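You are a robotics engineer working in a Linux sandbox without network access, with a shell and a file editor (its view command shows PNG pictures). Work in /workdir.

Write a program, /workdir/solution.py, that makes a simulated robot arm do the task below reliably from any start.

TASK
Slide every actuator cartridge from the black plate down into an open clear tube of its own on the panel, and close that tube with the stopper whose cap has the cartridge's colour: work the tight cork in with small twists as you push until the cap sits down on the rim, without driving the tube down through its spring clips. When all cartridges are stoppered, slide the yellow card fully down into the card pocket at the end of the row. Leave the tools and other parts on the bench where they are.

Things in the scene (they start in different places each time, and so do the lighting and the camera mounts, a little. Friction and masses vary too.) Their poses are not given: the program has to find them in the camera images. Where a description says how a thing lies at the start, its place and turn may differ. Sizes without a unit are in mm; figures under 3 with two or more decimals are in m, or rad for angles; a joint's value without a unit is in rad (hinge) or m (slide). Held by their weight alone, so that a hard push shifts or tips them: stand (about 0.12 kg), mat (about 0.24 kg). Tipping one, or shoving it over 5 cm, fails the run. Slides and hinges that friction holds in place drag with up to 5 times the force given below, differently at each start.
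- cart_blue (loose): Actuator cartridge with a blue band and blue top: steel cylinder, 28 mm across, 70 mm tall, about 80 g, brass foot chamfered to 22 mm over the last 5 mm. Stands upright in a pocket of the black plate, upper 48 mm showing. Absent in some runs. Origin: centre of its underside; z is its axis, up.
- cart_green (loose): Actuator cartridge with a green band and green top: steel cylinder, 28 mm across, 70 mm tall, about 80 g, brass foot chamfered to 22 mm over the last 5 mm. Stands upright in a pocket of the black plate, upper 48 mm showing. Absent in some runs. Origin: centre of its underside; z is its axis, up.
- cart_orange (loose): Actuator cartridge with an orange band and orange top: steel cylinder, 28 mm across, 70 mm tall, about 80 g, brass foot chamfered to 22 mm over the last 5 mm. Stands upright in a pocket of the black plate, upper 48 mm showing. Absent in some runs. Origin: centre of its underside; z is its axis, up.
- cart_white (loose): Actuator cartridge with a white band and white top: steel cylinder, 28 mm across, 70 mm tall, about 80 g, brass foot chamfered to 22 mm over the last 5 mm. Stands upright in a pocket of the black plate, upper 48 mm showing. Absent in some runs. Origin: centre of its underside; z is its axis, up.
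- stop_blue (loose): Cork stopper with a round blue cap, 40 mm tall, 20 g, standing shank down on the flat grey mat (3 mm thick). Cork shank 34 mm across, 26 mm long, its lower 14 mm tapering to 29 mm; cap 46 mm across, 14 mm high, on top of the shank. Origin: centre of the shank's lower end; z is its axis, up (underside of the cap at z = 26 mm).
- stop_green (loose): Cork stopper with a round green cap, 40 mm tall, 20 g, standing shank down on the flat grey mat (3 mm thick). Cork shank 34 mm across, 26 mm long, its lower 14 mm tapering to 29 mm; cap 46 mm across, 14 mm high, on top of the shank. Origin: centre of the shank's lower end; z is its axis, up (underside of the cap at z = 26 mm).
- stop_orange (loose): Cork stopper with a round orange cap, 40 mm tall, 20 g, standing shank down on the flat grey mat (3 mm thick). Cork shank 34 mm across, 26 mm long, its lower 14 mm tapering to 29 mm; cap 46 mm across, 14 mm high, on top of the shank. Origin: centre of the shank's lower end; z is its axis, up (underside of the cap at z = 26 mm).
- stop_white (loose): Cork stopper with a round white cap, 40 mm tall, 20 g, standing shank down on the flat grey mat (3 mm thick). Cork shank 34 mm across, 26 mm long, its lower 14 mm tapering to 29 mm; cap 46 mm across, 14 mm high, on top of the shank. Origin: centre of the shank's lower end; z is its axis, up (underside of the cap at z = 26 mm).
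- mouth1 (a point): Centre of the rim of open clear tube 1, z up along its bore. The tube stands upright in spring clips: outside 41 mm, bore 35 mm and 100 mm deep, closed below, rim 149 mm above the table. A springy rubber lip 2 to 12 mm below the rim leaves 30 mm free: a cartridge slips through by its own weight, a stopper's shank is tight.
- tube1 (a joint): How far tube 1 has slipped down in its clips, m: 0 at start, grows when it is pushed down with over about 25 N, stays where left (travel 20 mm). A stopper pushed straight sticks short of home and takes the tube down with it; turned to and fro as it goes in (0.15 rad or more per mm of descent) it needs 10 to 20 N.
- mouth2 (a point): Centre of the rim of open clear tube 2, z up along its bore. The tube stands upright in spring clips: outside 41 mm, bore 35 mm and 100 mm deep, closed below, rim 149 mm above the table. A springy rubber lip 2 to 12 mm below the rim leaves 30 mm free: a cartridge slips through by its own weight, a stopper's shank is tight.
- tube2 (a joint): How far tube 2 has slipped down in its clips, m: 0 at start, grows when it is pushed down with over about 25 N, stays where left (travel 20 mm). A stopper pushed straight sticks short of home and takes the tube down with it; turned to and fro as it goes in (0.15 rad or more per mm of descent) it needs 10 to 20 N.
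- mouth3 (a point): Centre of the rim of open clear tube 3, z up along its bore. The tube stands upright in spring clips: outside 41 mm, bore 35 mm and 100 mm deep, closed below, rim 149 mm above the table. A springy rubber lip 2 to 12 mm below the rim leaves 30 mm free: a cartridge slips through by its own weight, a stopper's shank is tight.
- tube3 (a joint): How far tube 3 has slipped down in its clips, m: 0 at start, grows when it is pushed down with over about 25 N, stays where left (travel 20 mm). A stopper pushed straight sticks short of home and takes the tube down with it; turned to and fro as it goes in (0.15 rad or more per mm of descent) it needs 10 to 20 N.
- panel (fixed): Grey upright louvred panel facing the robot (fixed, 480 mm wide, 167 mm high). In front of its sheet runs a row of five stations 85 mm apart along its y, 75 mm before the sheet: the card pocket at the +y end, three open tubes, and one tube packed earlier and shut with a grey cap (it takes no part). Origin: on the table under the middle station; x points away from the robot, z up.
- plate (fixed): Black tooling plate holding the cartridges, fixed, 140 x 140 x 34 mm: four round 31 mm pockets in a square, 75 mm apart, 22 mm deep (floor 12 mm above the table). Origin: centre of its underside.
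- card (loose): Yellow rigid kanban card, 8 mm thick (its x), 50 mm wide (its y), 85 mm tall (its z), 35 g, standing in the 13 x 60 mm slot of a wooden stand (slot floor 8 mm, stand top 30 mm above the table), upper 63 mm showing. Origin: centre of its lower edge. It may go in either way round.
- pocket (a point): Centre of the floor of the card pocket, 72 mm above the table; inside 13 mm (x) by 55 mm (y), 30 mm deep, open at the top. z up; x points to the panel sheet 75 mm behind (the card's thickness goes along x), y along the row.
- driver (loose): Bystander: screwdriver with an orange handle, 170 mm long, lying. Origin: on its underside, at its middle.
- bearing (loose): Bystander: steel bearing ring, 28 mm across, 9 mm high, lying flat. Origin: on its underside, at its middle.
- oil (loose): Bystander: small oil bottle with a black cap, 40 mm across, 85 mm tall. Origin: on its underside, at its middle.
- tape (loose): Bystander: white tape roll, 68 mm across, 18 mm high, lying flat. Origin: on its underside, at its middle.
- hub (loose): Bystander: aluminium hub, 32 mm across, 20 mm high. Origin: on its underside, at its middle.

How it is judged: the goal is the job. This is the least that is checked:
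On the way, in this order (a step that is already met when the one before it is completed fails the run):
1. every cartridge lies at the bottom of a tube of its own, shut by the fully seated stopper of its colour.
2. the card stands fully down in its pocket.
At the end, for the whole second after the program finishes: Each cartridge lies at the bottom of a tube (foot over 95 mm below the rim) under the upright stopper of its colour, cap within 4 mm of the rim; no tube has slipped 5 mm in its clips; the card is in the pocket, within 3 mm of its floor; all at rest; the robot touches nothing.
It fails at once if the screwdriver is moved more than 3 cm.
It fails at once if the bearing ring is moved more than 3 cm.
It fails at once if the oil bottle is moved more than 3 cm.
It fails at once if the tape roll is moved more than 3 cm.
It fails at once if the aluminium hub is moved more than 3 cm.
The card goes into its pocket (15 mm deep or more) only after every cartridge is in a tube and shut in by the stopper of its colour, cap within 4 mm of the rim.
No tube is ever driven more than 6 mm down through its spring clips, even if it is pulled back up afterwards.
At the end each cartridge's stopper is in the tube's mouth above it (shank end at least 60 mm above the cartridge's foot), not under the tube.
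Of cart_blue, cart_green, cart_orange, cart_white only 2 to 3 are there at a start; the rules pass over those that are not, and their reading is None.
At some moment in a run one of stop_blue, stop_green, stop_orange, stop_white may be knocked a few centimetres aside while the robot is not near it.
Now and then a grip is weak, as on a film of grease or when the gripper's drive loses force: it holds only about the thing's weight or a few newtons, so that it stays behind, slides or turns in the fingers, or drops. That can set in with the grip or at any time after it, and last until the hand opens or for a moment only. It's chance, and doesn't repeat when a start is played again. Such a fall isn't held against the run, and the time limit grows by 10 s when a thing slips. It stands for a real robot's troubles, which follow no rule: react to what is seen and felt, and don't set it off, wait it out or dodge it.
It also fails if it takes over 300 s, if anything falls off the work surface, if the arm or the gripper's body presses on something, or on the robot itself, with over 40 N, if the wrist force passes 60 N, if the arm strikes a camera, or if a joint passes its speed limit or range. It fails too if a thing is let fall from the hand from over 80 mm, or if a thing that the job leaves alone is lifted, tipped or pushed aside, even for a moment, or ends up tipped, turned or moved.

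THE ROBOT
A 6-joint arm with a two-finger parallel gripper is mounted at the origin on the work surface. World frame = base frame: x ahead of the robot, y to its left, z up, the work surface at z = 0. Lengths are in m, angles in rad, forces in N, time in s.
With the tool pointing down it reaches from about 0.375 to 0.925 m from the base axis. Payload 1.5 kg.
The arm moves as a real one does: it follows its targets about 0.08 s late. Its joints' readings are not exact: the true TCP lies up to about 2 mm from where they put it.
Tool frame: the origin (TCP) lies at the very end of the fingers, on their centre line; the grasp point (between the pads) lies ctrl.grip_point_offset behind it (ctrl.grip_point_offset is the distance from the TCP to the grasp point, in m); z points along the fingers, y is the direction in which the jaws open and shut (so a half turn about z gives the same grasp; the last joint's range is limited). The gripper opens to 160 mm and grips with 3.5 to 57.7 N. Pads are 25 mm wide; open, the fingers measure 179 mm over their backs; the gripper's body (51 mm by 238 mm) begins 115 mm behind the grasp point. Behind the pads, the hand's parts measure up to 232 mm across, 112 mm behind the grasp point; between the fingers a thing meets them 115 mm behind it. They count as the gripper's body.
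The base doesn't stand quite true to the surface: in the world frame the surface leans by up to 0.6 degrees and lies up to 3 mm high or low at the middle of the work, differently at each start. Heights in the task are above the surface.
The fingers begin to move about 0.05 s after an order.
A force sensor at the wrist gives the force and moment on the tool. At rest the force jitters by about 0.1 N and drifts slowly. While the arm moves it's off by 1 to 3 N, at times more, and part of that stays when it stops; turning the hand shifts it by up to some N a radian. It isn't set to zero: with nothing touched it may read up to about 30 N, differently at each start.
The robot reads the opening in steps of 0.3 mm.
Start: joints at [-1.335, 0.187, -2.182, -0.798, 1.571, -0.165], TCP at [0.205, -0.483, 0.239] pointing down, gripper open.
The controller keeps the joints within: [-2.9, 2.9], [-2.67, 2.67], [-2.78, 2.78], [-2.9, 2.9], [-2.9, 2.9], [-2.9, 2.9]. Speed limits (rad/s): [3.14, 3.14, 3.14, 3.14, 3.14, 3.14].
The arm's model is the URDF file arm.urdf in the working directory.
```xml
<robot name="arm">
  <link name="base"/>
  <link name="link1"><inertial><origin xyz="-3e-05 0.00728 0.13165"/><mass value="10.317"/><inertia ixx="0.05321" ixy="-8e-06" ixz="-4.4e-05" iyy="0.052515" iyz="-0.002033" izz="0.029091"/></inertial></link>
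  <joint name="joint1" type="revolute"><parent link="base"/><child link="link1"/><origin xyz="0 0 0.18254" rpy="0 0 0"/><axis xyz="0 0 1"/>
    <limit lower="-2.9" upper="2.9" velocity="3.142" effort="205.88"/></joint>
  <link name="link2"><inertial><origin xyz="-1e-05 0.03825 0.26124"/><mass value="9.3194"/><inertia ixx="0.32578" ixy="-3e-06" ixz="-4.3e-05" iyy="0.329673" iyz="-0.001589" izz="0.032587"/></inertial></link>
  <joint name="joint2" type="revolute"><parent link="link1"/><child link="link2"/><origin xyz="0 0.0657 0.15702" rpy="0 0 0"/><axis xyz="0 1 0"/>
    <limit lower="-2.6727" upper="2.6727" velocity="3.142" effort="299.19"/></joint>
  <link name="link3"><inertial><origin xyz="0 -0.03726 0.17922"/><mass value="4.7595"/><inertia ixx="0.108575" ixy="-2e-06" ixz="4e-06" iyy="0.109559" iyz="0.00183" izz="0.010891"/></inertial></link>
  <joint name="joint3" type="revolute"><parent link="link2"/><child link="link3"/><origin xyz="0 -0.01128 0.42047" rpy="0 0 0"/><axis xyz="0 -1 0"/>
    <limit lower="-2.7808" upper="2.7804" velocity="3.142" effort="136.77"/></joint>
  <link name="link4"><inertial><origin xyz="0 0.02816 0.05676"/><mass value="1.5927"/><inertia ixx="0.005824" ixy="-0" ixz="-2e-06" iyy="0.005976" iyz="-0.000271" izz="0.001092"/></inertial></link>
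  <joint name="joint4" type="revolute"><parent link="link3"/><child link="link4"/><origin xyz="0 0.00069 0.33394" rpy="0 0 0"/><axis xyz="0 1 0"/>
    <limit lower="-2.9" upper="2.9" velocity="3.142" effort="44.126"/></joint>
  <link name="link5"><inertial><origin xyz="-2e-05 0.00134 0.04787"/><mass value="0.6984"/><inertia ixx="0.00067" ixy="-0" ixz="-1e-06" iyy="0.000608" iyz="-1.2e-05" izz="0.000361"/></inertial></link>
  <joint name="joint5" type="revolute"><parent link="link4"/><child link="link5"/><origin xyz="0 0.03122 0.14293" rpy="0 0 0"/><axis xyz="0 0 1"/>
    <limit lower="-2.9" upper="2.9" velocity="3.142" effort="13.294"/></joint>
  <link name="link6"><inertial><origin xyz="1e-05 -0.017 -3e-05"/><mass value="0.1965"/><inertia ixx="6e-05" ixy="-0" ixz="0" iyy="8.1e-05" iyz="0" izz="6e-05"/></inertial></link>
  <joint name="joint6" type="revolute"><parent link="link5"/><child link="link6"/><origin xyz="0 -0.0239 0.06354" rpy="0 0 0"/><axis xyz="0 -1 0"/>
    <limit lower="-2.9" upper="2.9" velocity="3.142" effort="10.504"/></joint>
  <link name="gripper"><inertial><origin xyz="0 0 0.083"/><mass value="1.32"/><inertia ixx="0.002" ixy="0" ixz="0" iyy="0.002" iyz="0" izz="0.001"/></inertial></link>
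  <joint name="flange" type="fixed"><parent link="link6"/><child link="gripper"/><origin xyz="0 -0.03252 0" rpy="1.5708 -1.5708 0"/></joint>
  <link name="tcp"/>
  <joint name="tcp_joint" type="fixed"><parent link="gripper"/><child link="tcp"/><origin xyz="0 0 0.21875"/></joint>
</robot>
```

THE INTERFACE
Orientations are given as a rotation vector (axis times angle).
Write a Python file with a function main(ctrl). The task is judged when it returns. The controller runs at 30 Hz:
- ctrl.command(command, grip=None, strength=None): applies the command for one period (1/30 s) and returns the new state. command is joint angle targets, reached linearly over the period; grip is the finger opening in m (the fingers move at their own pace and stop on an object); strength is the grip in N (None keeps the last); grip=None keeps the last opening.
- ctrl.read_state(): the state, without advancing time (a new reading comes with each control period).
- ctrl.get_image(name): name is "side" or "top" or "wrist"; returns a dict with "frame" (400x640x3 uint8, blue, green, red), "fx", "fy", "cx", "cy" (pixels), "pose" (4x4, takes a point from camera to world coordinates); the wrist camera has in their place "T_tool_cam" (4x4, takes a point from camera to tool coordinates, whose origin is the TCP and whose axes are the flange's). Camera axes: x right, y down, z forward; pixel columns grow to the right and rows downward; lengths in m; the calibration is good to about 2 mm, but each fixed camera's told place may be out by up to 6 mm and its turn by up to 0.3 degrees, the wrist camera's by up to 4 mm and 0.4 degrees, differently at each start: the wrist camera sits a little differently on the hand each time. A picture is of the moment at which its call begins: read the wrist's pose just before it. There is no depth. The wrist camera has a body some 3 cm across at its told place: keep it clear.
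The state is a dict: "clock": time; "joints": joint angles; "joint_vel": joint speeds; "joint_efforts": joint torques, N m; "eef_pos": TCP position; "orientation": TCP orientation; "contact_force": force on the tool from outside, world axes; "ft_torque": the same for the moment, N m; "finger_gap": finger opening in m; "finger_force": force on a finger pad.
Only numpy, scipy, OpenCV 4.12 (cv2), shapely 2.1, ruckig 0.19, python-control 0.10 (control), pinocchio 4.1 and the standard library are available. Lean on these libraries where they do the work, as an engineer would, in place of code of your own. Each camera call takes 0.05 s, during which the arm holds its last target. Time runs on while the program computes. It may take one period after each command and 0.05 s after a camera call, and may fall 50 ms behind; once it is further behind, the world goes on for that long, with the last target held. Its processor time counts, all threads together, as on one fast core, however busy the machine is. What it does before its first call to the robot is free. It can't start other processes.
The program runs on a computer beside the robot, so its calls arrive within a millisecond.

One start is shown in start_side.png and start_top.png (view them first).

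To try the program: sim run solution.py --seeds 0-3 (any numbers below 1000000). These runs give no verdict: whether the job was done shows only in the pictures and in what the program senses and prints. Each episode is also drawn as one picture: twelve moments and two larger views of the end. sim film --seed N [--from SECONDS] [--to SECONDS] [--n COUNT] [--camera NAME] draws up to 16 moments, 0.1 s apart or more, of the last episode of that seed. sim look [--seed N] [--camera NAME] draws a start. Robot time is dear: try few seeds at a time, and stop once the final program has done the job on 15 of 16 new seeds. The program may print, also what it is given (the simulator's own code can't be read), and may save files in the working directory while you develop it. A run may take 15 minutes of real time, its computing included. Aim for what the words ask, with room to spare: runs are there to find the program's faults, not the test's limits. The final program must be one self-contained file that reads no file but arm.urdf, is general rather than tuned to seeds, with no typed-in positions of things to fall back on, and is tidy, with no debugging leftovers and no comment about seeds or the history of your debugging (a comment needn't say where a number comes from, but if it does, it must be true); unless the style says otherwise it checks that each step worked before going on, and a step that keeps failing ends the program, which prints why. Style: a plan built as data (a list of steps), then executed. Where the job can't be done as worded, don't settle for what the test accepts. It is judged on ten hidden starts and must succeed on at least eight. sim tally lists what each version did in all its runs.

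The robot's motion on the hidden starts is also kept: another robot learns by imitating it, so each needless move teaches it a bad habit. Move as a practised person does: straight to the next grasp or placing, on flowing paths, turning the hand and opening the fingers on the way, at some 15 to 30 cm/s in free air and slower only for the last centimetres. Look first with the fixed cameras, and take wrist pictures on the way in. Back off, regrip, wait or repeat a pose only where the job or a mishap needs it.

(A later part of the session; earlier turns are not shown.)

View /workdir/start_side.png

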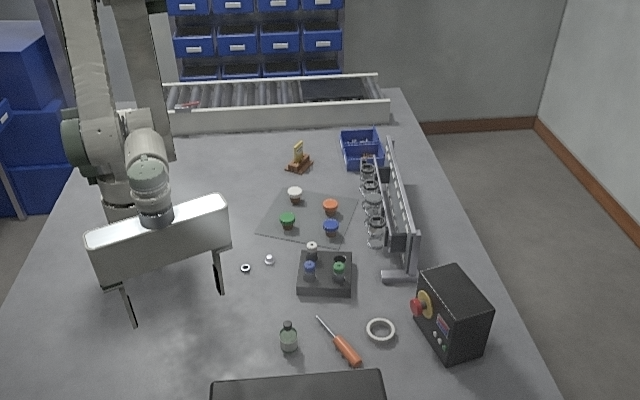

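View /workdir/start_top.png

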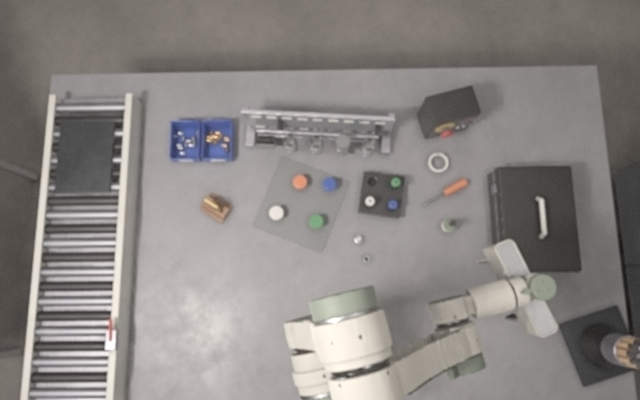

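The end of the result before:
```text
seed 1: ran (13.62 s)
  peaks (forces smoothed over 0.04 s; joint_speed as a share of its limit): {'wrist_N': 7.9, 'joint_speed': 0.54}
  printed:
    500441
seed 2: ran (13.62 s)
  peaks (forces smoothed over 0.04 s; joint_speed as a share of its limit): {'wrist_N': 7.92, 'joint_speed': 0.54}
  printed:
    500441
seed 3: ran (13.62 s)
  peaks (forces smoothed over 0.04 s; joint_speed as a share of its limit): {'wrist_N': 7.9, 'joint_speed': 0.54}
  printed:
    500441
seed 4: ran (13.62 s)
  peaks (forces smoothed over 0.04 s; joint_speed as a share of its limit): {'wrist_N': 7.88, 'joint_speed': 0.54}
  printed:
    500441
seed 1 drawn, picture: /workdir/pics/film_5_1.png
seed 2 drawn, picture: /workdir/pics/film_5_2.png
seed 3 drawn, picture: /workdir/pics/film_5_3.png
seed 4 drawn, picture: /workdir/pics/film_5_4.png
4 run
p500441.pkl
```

```bash
cd /workdir; mv data/p500441.pkl data/a4.pkl; python3 -c "
import cv2,numpy as np,pickle
out,log=pickle.load(open('data/a4.pkl','rb'))
ims=[o['frame'] for o in out if o['tag']=='end']
cv2.imwrite('m.png',np.vstack([np.hstack(ims[i:i+2]) for i in (0,2,4,6)]))
ims=[o['frame'] for o in out if o['tag']=='mid']
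cv2.imwrite('m2.png',np.vstack([np.hstack(ims[i:i+2]) for i in (0,2)]))
print(out[2]['T_tool_cam'],out[0]['pose'])
np.set_printoptions(precision=4,suppress=True,linewidth=200)
for p,s in log[::4]: print(round(s['clock'],2),p[:3],s['eef_pos']-p[:3],s['contact_force'].round(1),s['ft_torque'].round(2),s['finger_gap'])
"
```

View /workdir/m.png

View /workdir/m2.png

```text
[[ 1.60642067e-03 -9.65071749e-01 -2.61980797e-01  8.40452587e-02]
 [ 9.99998687e-01  1.60635214e-03  2.14418374e-04 -8.20979697e-03]
 [ 2.13904299e-04 -2.61980798e-01  9.65073062e-01 -1.98740459e-01]
 [ 0.00000000e+00  0.00000000e+00  0.00000000e+00  1.00000000e+00]] [[ 0.01435845 -0.9816832   0.18997874  0.20771072]
 [-0.99979814 -0.01676597 -0.01107134  0.00433026]
 [ 0.01405373 -0.18978143 -0.98172578  1.67866884]
 [ 0.          0.          0.          1.        ]]
0.18 [ 0.2035 -0.4777  0.2337] [-0.  0.  0.] [ -0.4  -3.5 -13.4] [ 0.09 -0.2   0.04] 0.159929
0.32 [ 0.2046 -0.476   0.2342] [-0.002   0.004  -0.0048] [ -0.2  -1.6 -15.9] [ 0.27 -0.25  0.06] 0.144243
0.45 [ 0.2093 -0.469   0.2363] [-0.0042 -0.003  -0.0033] [ -0.5  -4.4 -13.2] [ 0.01 -0.17  0.04] 0.117986
0.58 [ 0.219  -0.4542  0.2406] [-0.0066 -0.0096 -0.0027] [ -0.4  -4.2 -13.1] [ 0.04 -0.16  0.05] 0.091047
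0.72 [ 0.2342 -0.4312  0.2473] [-0.0095 -0.0134 -0.0044] [ -0.4  -4.  -13.1] [ 0.08 -0.14  0.05] 0.080817
0.85 [ 0.2544 -0.4006  0.2563] [-0.0121 -0.0175 -0.0053] [ -0.7  -4.1 -13.5] [ 0.09 -0.15  0.04] 0.080135
0.98 [ 0.2785 -0.3641  0.2671] [-0.0142 -0.0205 -0.006 ] [ -1.1  -3.6 -12.5] [ 0.13 -0.15  0.04] 0.080135
1.12 [ 0.305  -0.3241  0.2788] [-0.0154 -0.022  -0.0062] [ -0.1  -3.5 -13. ] [ 0.17 -0.15  0.04] 0.080135
1.3 [ 0.3319 -0.2833  0.2908] [-0.0156 -0.0226 -0.0047] [ -4.8 -13.  -13.4] [-0.61  0.29  0.  ] 0.080135
1.43 [ 0.3574 -0.2447  0.3022] [-0.0157 -0.02   -0.007 ] [  0.   -4.2 -14.4] [ 0.15 -0.14  0.02] 0.080135
1.57 [ 0.3798 -0.2109  0.3121] [-0.013  -0.0167 -0.0049] [ -0.4  -2.2 -13.2] [ 0.27 -0.16  0.02] 0.080135
1.7 [ 0.3976 -0.1839  0.32  ] [-0.0104 -0.0123 -0.0039] [  0.3  -2.8 -13.8] [ 0.28 -0.13  0.02] 0.080135
1.83 [ 0.4101 -0.165   0.3256] [-0.0074 -0.0074 -0.0023] [  0.5  -2.3 -13.6] [ 0.31 -0.11  0.02] 0.080135
1.97 [ 0.4171 -0.1543  0.3287] [-0.0043 -0.0028 -0.0008] [  0.   -1.9 -13.1] [ 0.32 -0.11  0.02] 0.080135
2.1 [ 0.4197 -0.1504  0.3299] [-0.0016 -0.0003 -0.0001] [  0.   -2.6 -13.4] [ 0.27 -0.11  0.02] 0.080135
2.23 [ 0.42 -0.15  0.33] [-0.0006  0.0003 -0.0002] [ -0.4  -2.9 -13.4] [ 0.25 -0.08  0.01] 0.080135
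2.37 [ 0.42 -0.15  0.33] [-0.0005  0.0002 -0.0004] [ -0.6  -3.  -13.3] [ 0.23 -0.07  0.01] 0.080135
2.55 [ 0.42   -0.1499  0.33  ] [-0.0002 -0.     -0.0001] [ -0.5  -3.1 -13.4] [ 0.24 -0.08  0.02] 0.080135
2.68 [ 0.4246 -0.1447  0.3289] [-0.0042 -0.0047  0.0007] [ -1.5  -4.1 -13.2] [0.15 0.   0.01] 0.065131
2.82 [ 0.4412 -0.1255  0.3251] [-0.0113 -0.0136  0.0029] [ -2.2  -4.8 -13.7] [ 0.12  0.02 -0.  ] 0.060357
2.95 [ 0.4689 -0.0935  0.3187] [-0.0172 -0.0204  0.0042] [ -1.3  -4.3 -12.9] [0.16 0.01 0.  ] 0.060016
3.13 [ 0.5011 -0.0565  0.3113] [-0.0149 -0.016   0.0011] [ -2.7  -5.7 -14.7] [ 0.01  0.19 -0.01] 0.060016
3.27 [ 0.5288 -0.0245  0.3049] [-0.0153 -0.0177  0.003 ] [ -0.8  -4.  -13.5] [ 0.17 -0.03  0.  ] 0.060016
3.4 [ 0.5454 -0.0053  0.3011] [-0.008  -0.0082 -0.0005] [  0.9  -1.6 -13.5] [ 0.36 -0.15  0.  ] 0.060016
3.53 [ 0.55   -0.0001  0.3   ] [-0.0016 -0.0004 -0.0023] [  1.   -1.8 -13.7] [ 0.34 -0.09  0.  ] 0.060016
3.67 [0.55 0.   0.3 ] [-0.0001  0.0002 -0.0009] [ -0.4  -3.5 -13.1] [ 0.2  -0.02 -0.01] 0.060016
3.8 [0.55 0.   0.3 ] [ 0.0001 -0.      0.0003] [ -0.3  -2.9 -12.8] [ 0.23 -0.03 -0.  ] 0.060016
3.98 [ 0.5513 -0.0006  0.299 ] [-0.0013  0.0005  0.0013] [ -0.5  -2.7 -13.3] [ 0.26 -0.   -0.01] 0.055583
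4.12 [ 0.5622 -0.0061  0.2909] [-0.0074  0.0041  0.0076] [ -1.9  -2.5 -12. ] [ 0.3   0.08 -0.  ] 0.046717
4.25 [ 0.5838 -0.0169  0.2747] [-0.0128  0.0068  0.0116] [ -0.9  -2.3 -12.6] [ 0.27  0.06 -0.  ] 0.046035
4.43 [ 0.608  -0.029   0.2565] [-0.0149  0.0066  0.0066] [ -5.9  -1.5 -14.4] [ 0.36  0.45 -0.  ] 0.046035
4.57 [ 0.6248 -0.0374  0.2439] [-0.0083  0.0035  0.0054] [  1.4  -3.3 -14.1] [ 0.17 -0.12 -0.01] 0.046035
4.7 [ 0.6299 -0.04    0.24  ] [-0.0027 -0.     -0.0027] [  0.6  -4.  -14.3] [ 0.16 -0.11 -0.01] 0.046035
4.83 [ 0.63 -0.04  0.24] [-0.0001 -0.0003 -0.0012] [ -0.   -2.4 -13. ] [ 0.26 -0.03 -0.01] 0.046035
4.97 [ 0.63 -0.04  0.24] [ 0.0002 -0.0004  0.0008] [ -0.4  -2.8 -13.2] [ 0.27 -0.03 -0.01] 0.046035
5.15 [ 0.63   -0.0381  0.2394] [ 0.0002 -0.0024  0.0015] [ -0.5  -3.2 -13.5] [ 0.23 -0.01 -0.  ] 0.041602
5.28 [ 0.63   -0.0217  0.2339] [ 0.0015 -0.0132  0.0068] [ -0.2  -4.7 -12.2] [ 0.08 -0.03  0.  ] 0.028985
5.42 [0.63   0.0107 0.2231] [ 0.0008 -0.0208  0.0084] [ -1.2  -3.4 -13.2] [ 0.15 -0.   -0.01] 0.027962
5.6 [0.63  0.047 0.211] [-0.001  -0.0193  0.0057] [ -1.7  -7.3 -13.3] [-0.18  0.08 -0.01] 0.027962
5.73 [0.63   0.0723 0.2026] [ 0.0003 -0.0112  0.005 ] [ -0.1  -1.1 -13.6] [ 0.47 -0.    0.01] 0.027962
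5.87 [0.63   0.0799 0.2   ] [-0.0009 -0.0003 -0.0002] [ -0.7  -1.5 -14. ] [ 0.44 -0.    0.  ] 0.027962
6.0 [0.63 0.08 0.2 ] [-0.0001  0.0002 -0.0002] [ -0.5  -3.5 -13.2] [ 0.18 -0.02 -0.01] 0.027962
6.13 [0.63 0.08 0.2 ] [-0.0001 -0.0002 -0.0004] [ -0.4  -2.9 -13.6] [ 0.23 -0.01  0.  ] 0.027962
6.32 [0.63   0.0802 0.2001] [ 0.     -0.0006 -0.0002] [ -0.3  -3.  -13.5] [ 0.24 -0.02 -0.01] 0.023529
6.45 [0.63   0.0821 0.201 ] [ 0.     -0.0024 -0.0009] [ -0.4  -3.1 -13.3] [ 0.23 -0.01 -0.01] 0.009207
6.58 [0.63   0.087  0.2035] [ 0.     -0.0047 -0.0019] [ -0.1  -3.3 -13.8] [ 0.23  0.01 -0.01] 0.008184
6.72 [0.63   0.0951 0.2076] [ 0.     -0.0067 -0.0028] [  0.3  -2.7 -14.4] [ 0.22  0.04 -0.03] 0.007843
6.85 [0.63  0.106 0.213] [ 0.     -0.0081 -0.0035] [ -0.1  -3.  -13.2] [ 0.22  0.06 -0.03] 0.007843
6.98 [0.63   0.1184 0.2192] [ 0.0001 -0.0087 -0.0038] [ -0.2  -3.3 -13. ] [ 0.21  0.1  -0.04] 0.007843
7.17 [0.63   0.131  0.2255] [-0.     -0.0095 -0.0041] [ -0.1  -4.9 -14.1] [-0.02  0.13 -0.05] 0.007843
7.3 [0.63   0.1424 0.2312] [ 0.0002 -0.0076 -0.0033] [ -0.4  -3.  -12.5] [ 0.15  0.16 -0.05] 0.007843
7.43 [0.63   0.1513 0.2356] [ 0.0003 -0.0057 -0.0022] [ -1.1  -3.1 -13. ] [ 0.14  0.19 -0.04] 0.007843
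7.57 [0.63   0.157  0.2385] [ 0.0002 -0.0038 -0.0014] [ -0.9  -2.5 -12.9] [ 0.11  0.2  -0.04] 0.007843
7.7 [0.63   0.1596 0.2398] [ 0.0002 -0.002  -0.0005] [ -1.1  -2.5 -13.5] [ 0.09  0.2  -0.04] 0.007843
7.83 [0.63 0.16 0.24] [ 0.0001 -0.001  -0.0001] [ -1.2  -3.1 -13.4] [ 0.07  0.2  -0.04] 0.007843
7.97 [0.63 0.16 0.24] [-0.     -0.0007 -0.0001] [ -1.1  -3.  -13.4] [ 0.05  0.2  -0.05] 0.007843
8.1 [0.63 0.16 0.24] [ 0.     -0.0004 -0.    ] [ -1.   -3.  -13.2] [ 0.05  0.19 -0.05] 0.007843
8.28 [0.6274 0.1625 0.2393] [ 0.0026 -0.0024  0.0007] [ -0.9  -3.3 -13.4] [ 0.02  0.15 -0.04] 0.017732
8.42 [0.6132 0.1757 0.2355] [ 0.0112 -0.0101  0.0034] [  0.7  -4.4 -12.9] [-0.03  0.08 -0.04] 0.03751
8.55 [0.5857 0.2014 0.2282] [ 0.0187 -0.0171  0.0053] [  0.8  -3.5 -13.4] [-0.01  0.1  -0.05] 0.039897
8.73 [0.5505 0.2342 0.2188] [ 0.0085 -0.0077  0.0027] [ -5.2   2.1 -15.8] [ 0.57  0.68 -0.02] 0.039897
8.87 [0.5164 0.266  0.2097] [ 0.0222 -0.0181  0.0078] [ -0.2  -2.2 -11.4] [ 0.2   0.09 -0.05] 0.039897
9.0 [0.4919 0.2888 0.2032] [ 0.0119 -0.0111  0.0038] [ -3.2  -1.9 -14. ] [ 0.22  0.28 -0.05] 0.039897
9.13 [0.4812 0.2989 0.2003] [ 0.0036 -0.0028  0.002 ] [ -1.9  -2.3 -14.2] [ 0.26  0.26 -0.05] 0.039897
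9.27 [0.48 0.3  0.2 ] [-0.0004  0.0014  0.001 ] [ -1.3  -2.2 -13.8] [ 0.21  0.22 -0.04] 0.039897
9.4 [0.48 0.3  0.2 ] [0.0003 0.001  0.0014] [ -1.1  -2.4 -13.2] [ 0.18  0.18 -0.03] 0.039897
9.58 [0.48   0.2999 0.2   ] [0.0005 0.0004 0.0009] [ -0.8  -2.8 -13.4] [ 0.16  0.15 -0.04] 0.039897
9.72 [0.48   0.2922 0.2   ] [0.0002 0.0067 0.0002] [ -0.4  -1.4 -12.8] [ 0.27  0.16 -0.02] 0.055583
9.85 [0.48   0.2646 0.2   ] [-0.0003  0.019  -0.0007] [ -0.7  -0.4 -13.6] [ 0.35  0.15 -0.03] 0.068882
9.98 [0.48   0.2193 0.2   ] [-0.0002  0.028  -0.0003] [ -1.2  -1.2 -12.8] [ 0.28  0.13 -0.03] 0.069905
10.17 [0.48   0.1683 0.2   ] [-0.001   0.0292  0.    ] [ -1.8   7.5 -13.4] [1.18 0.25 0.01] 0.069905
10.3 [0.48   0.1265 0.2   ] [-0.0002  0.0218  0.0003] [ -0.9  -3.7 -14.4] [ 0.17  0.18 -0.02] 0.069905
10.43 [0.48   0.1042 0.2   ] [-0.0002  0.0084  0.0004] [ -1.1  -4.4 -13. ] [ 0.1   0.07 -0.04] 0.069905
10.57 [0.48 0.1  0.2 ] [ 0.0002 -0.0011  0.0005] [ -0.5  -4.  -13.6] [ 0.12  0.05 -0.02] 0.069905
10.7 [0.48 0.1  0.2 ] [ 0.0002 -0.0007  0.0006] [ -0.3  -2.7 -13.3] [ 0.21  0.05 -0.01] 0.069905
10.83 [0.48 0.1  0.2 ] [-0.      0.0001  0.0004] [ -0.5  -2.8 -13.4] [ 0.24  0.04 -0.02] 0.069905
11.02 [0.48   0.0965 0.2   ] [-0.0001  0.0038  0.0001] [ -0.6  -2.5 -13.4] [ 0.27  0.06 -0.01] 0.069905
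11.15 [0.48   0.0772 0.2   ] [ 0.      0.0148 -0.0003] [ -0.7  -0.6 -13.5] [ 0.38  0.04 -0.01] 0.069905
11.28 [0.48   0.0395 0.2   ] [-0.0002  0.0251 -0.0004] [ -1.4  -0.7 -13.1] [ 0.37  0.04 -0.01] 0.069905
11.42 [ 0.48 -0.01  0.2 ] [-0.0001  0.0303 -0.0002] [  0.2  -1.8 -12.8] [ 0.28  0.02 -0.01] 0.069905
11.6 [ 0.48   -0.0595  0.2   ] [-0.0008  0.0294 -0.0001] [ -1.7  -0.9 -13.6] [ 0.41  0.11 -0.  ] 0.069905
11.73 [ 0.48   -0.0972  0.2   ] [-0.0002  0.0197  0.0004] [ -0.1  -3.5 -13. ] [ 0.09 -0.02 -0.  ] 0.069905
11.87 [ 0.48   -0.1165  0.2   ] [-0.0003  0.0075  0.0001] [ -0.   -5.3 -13.2] [ 0.07 -0.01 -0.01] 0.069905
12.0 [ 0.48 -0.12  0.2 ] [-0.0004 -0.0002 -0.0001] [ -0.3  -4.  -13.2] [ 0.14 -0.02  0.01] 0.069905
12.13 [ 0.48 -0.12  0.2 ] [-0.0004  0.0001 -0.0002] [ -0.4  -3.  -13.6] [ 0.21  0.   -0.  ] 0.069905
12.27 [ 0.48 -0.12  0.2 ] [-0.0003  0.0004 -0.0002] [ -0.2  -2.9 -13.4] [ 0.24 -0.01 -0.  ] 0.069905
```

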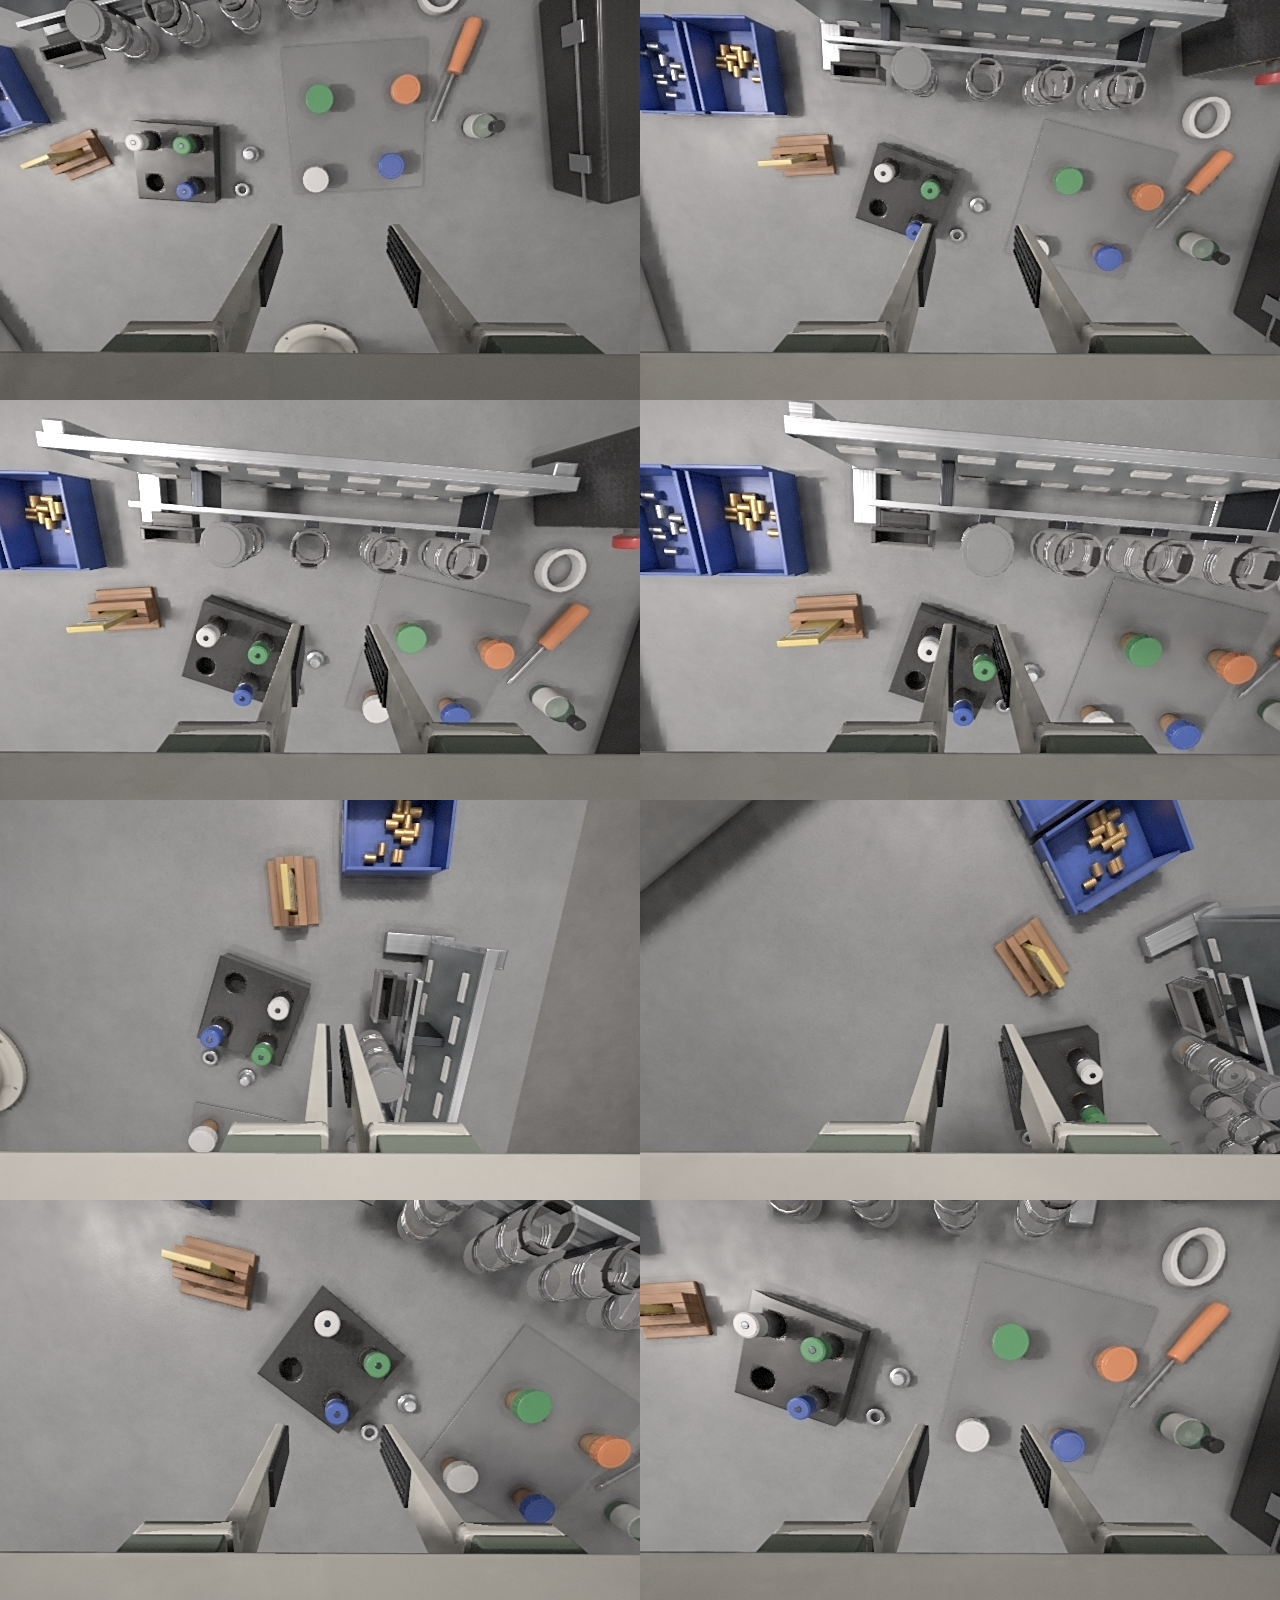

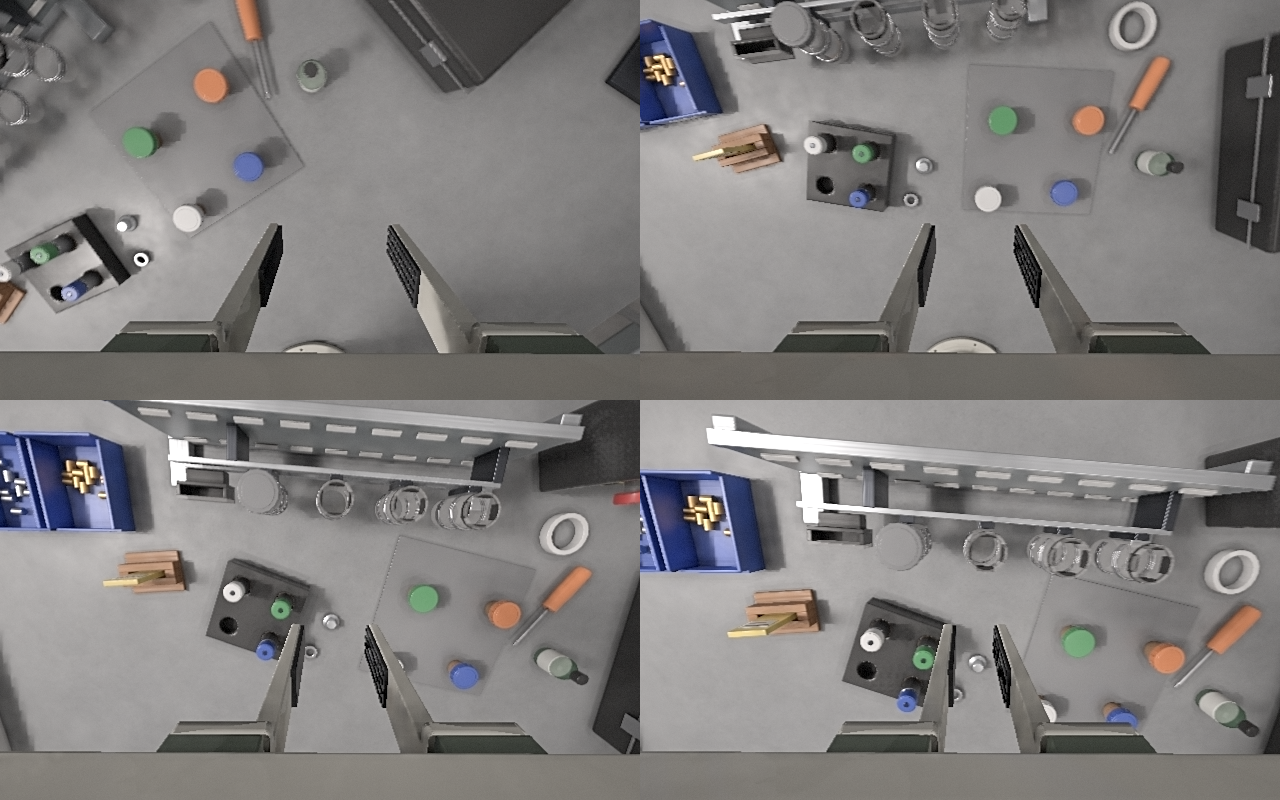

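```bash
cd /workdir; python3 -c "
import cv2,numpy as np,pickle
out,log=pickle.load(open('data/a4.pkl','rb'))
ims=[o['frame'] for o in out if o['tag']=='end']
z=lambda a,k:cv2.resize(a,None,fx=k,fy=k,interpolation=cv2.INTER_CUBIC)
cv2.imwrite('m.png',np.vstack([z(ims[1][10:130,150:550],4),z(ims[2][70:190,110:510],4),z(ims[3][80:200,200:600],4)]))
cv2.imwrite('m2.png',np.vstack([z(out[0]['frame'][80:270,140:460],5),z(out[1]['frame'][120:310,200:520],5)]))
cv2.imwrite('m3.png',np.vstack([z(ims[1][210:370,210:490],5),z(ims[4][210:370,210:490],5)]))
"
```

View /workdir/m.png

View /workdir/m2.png

View /workdir/m3.png

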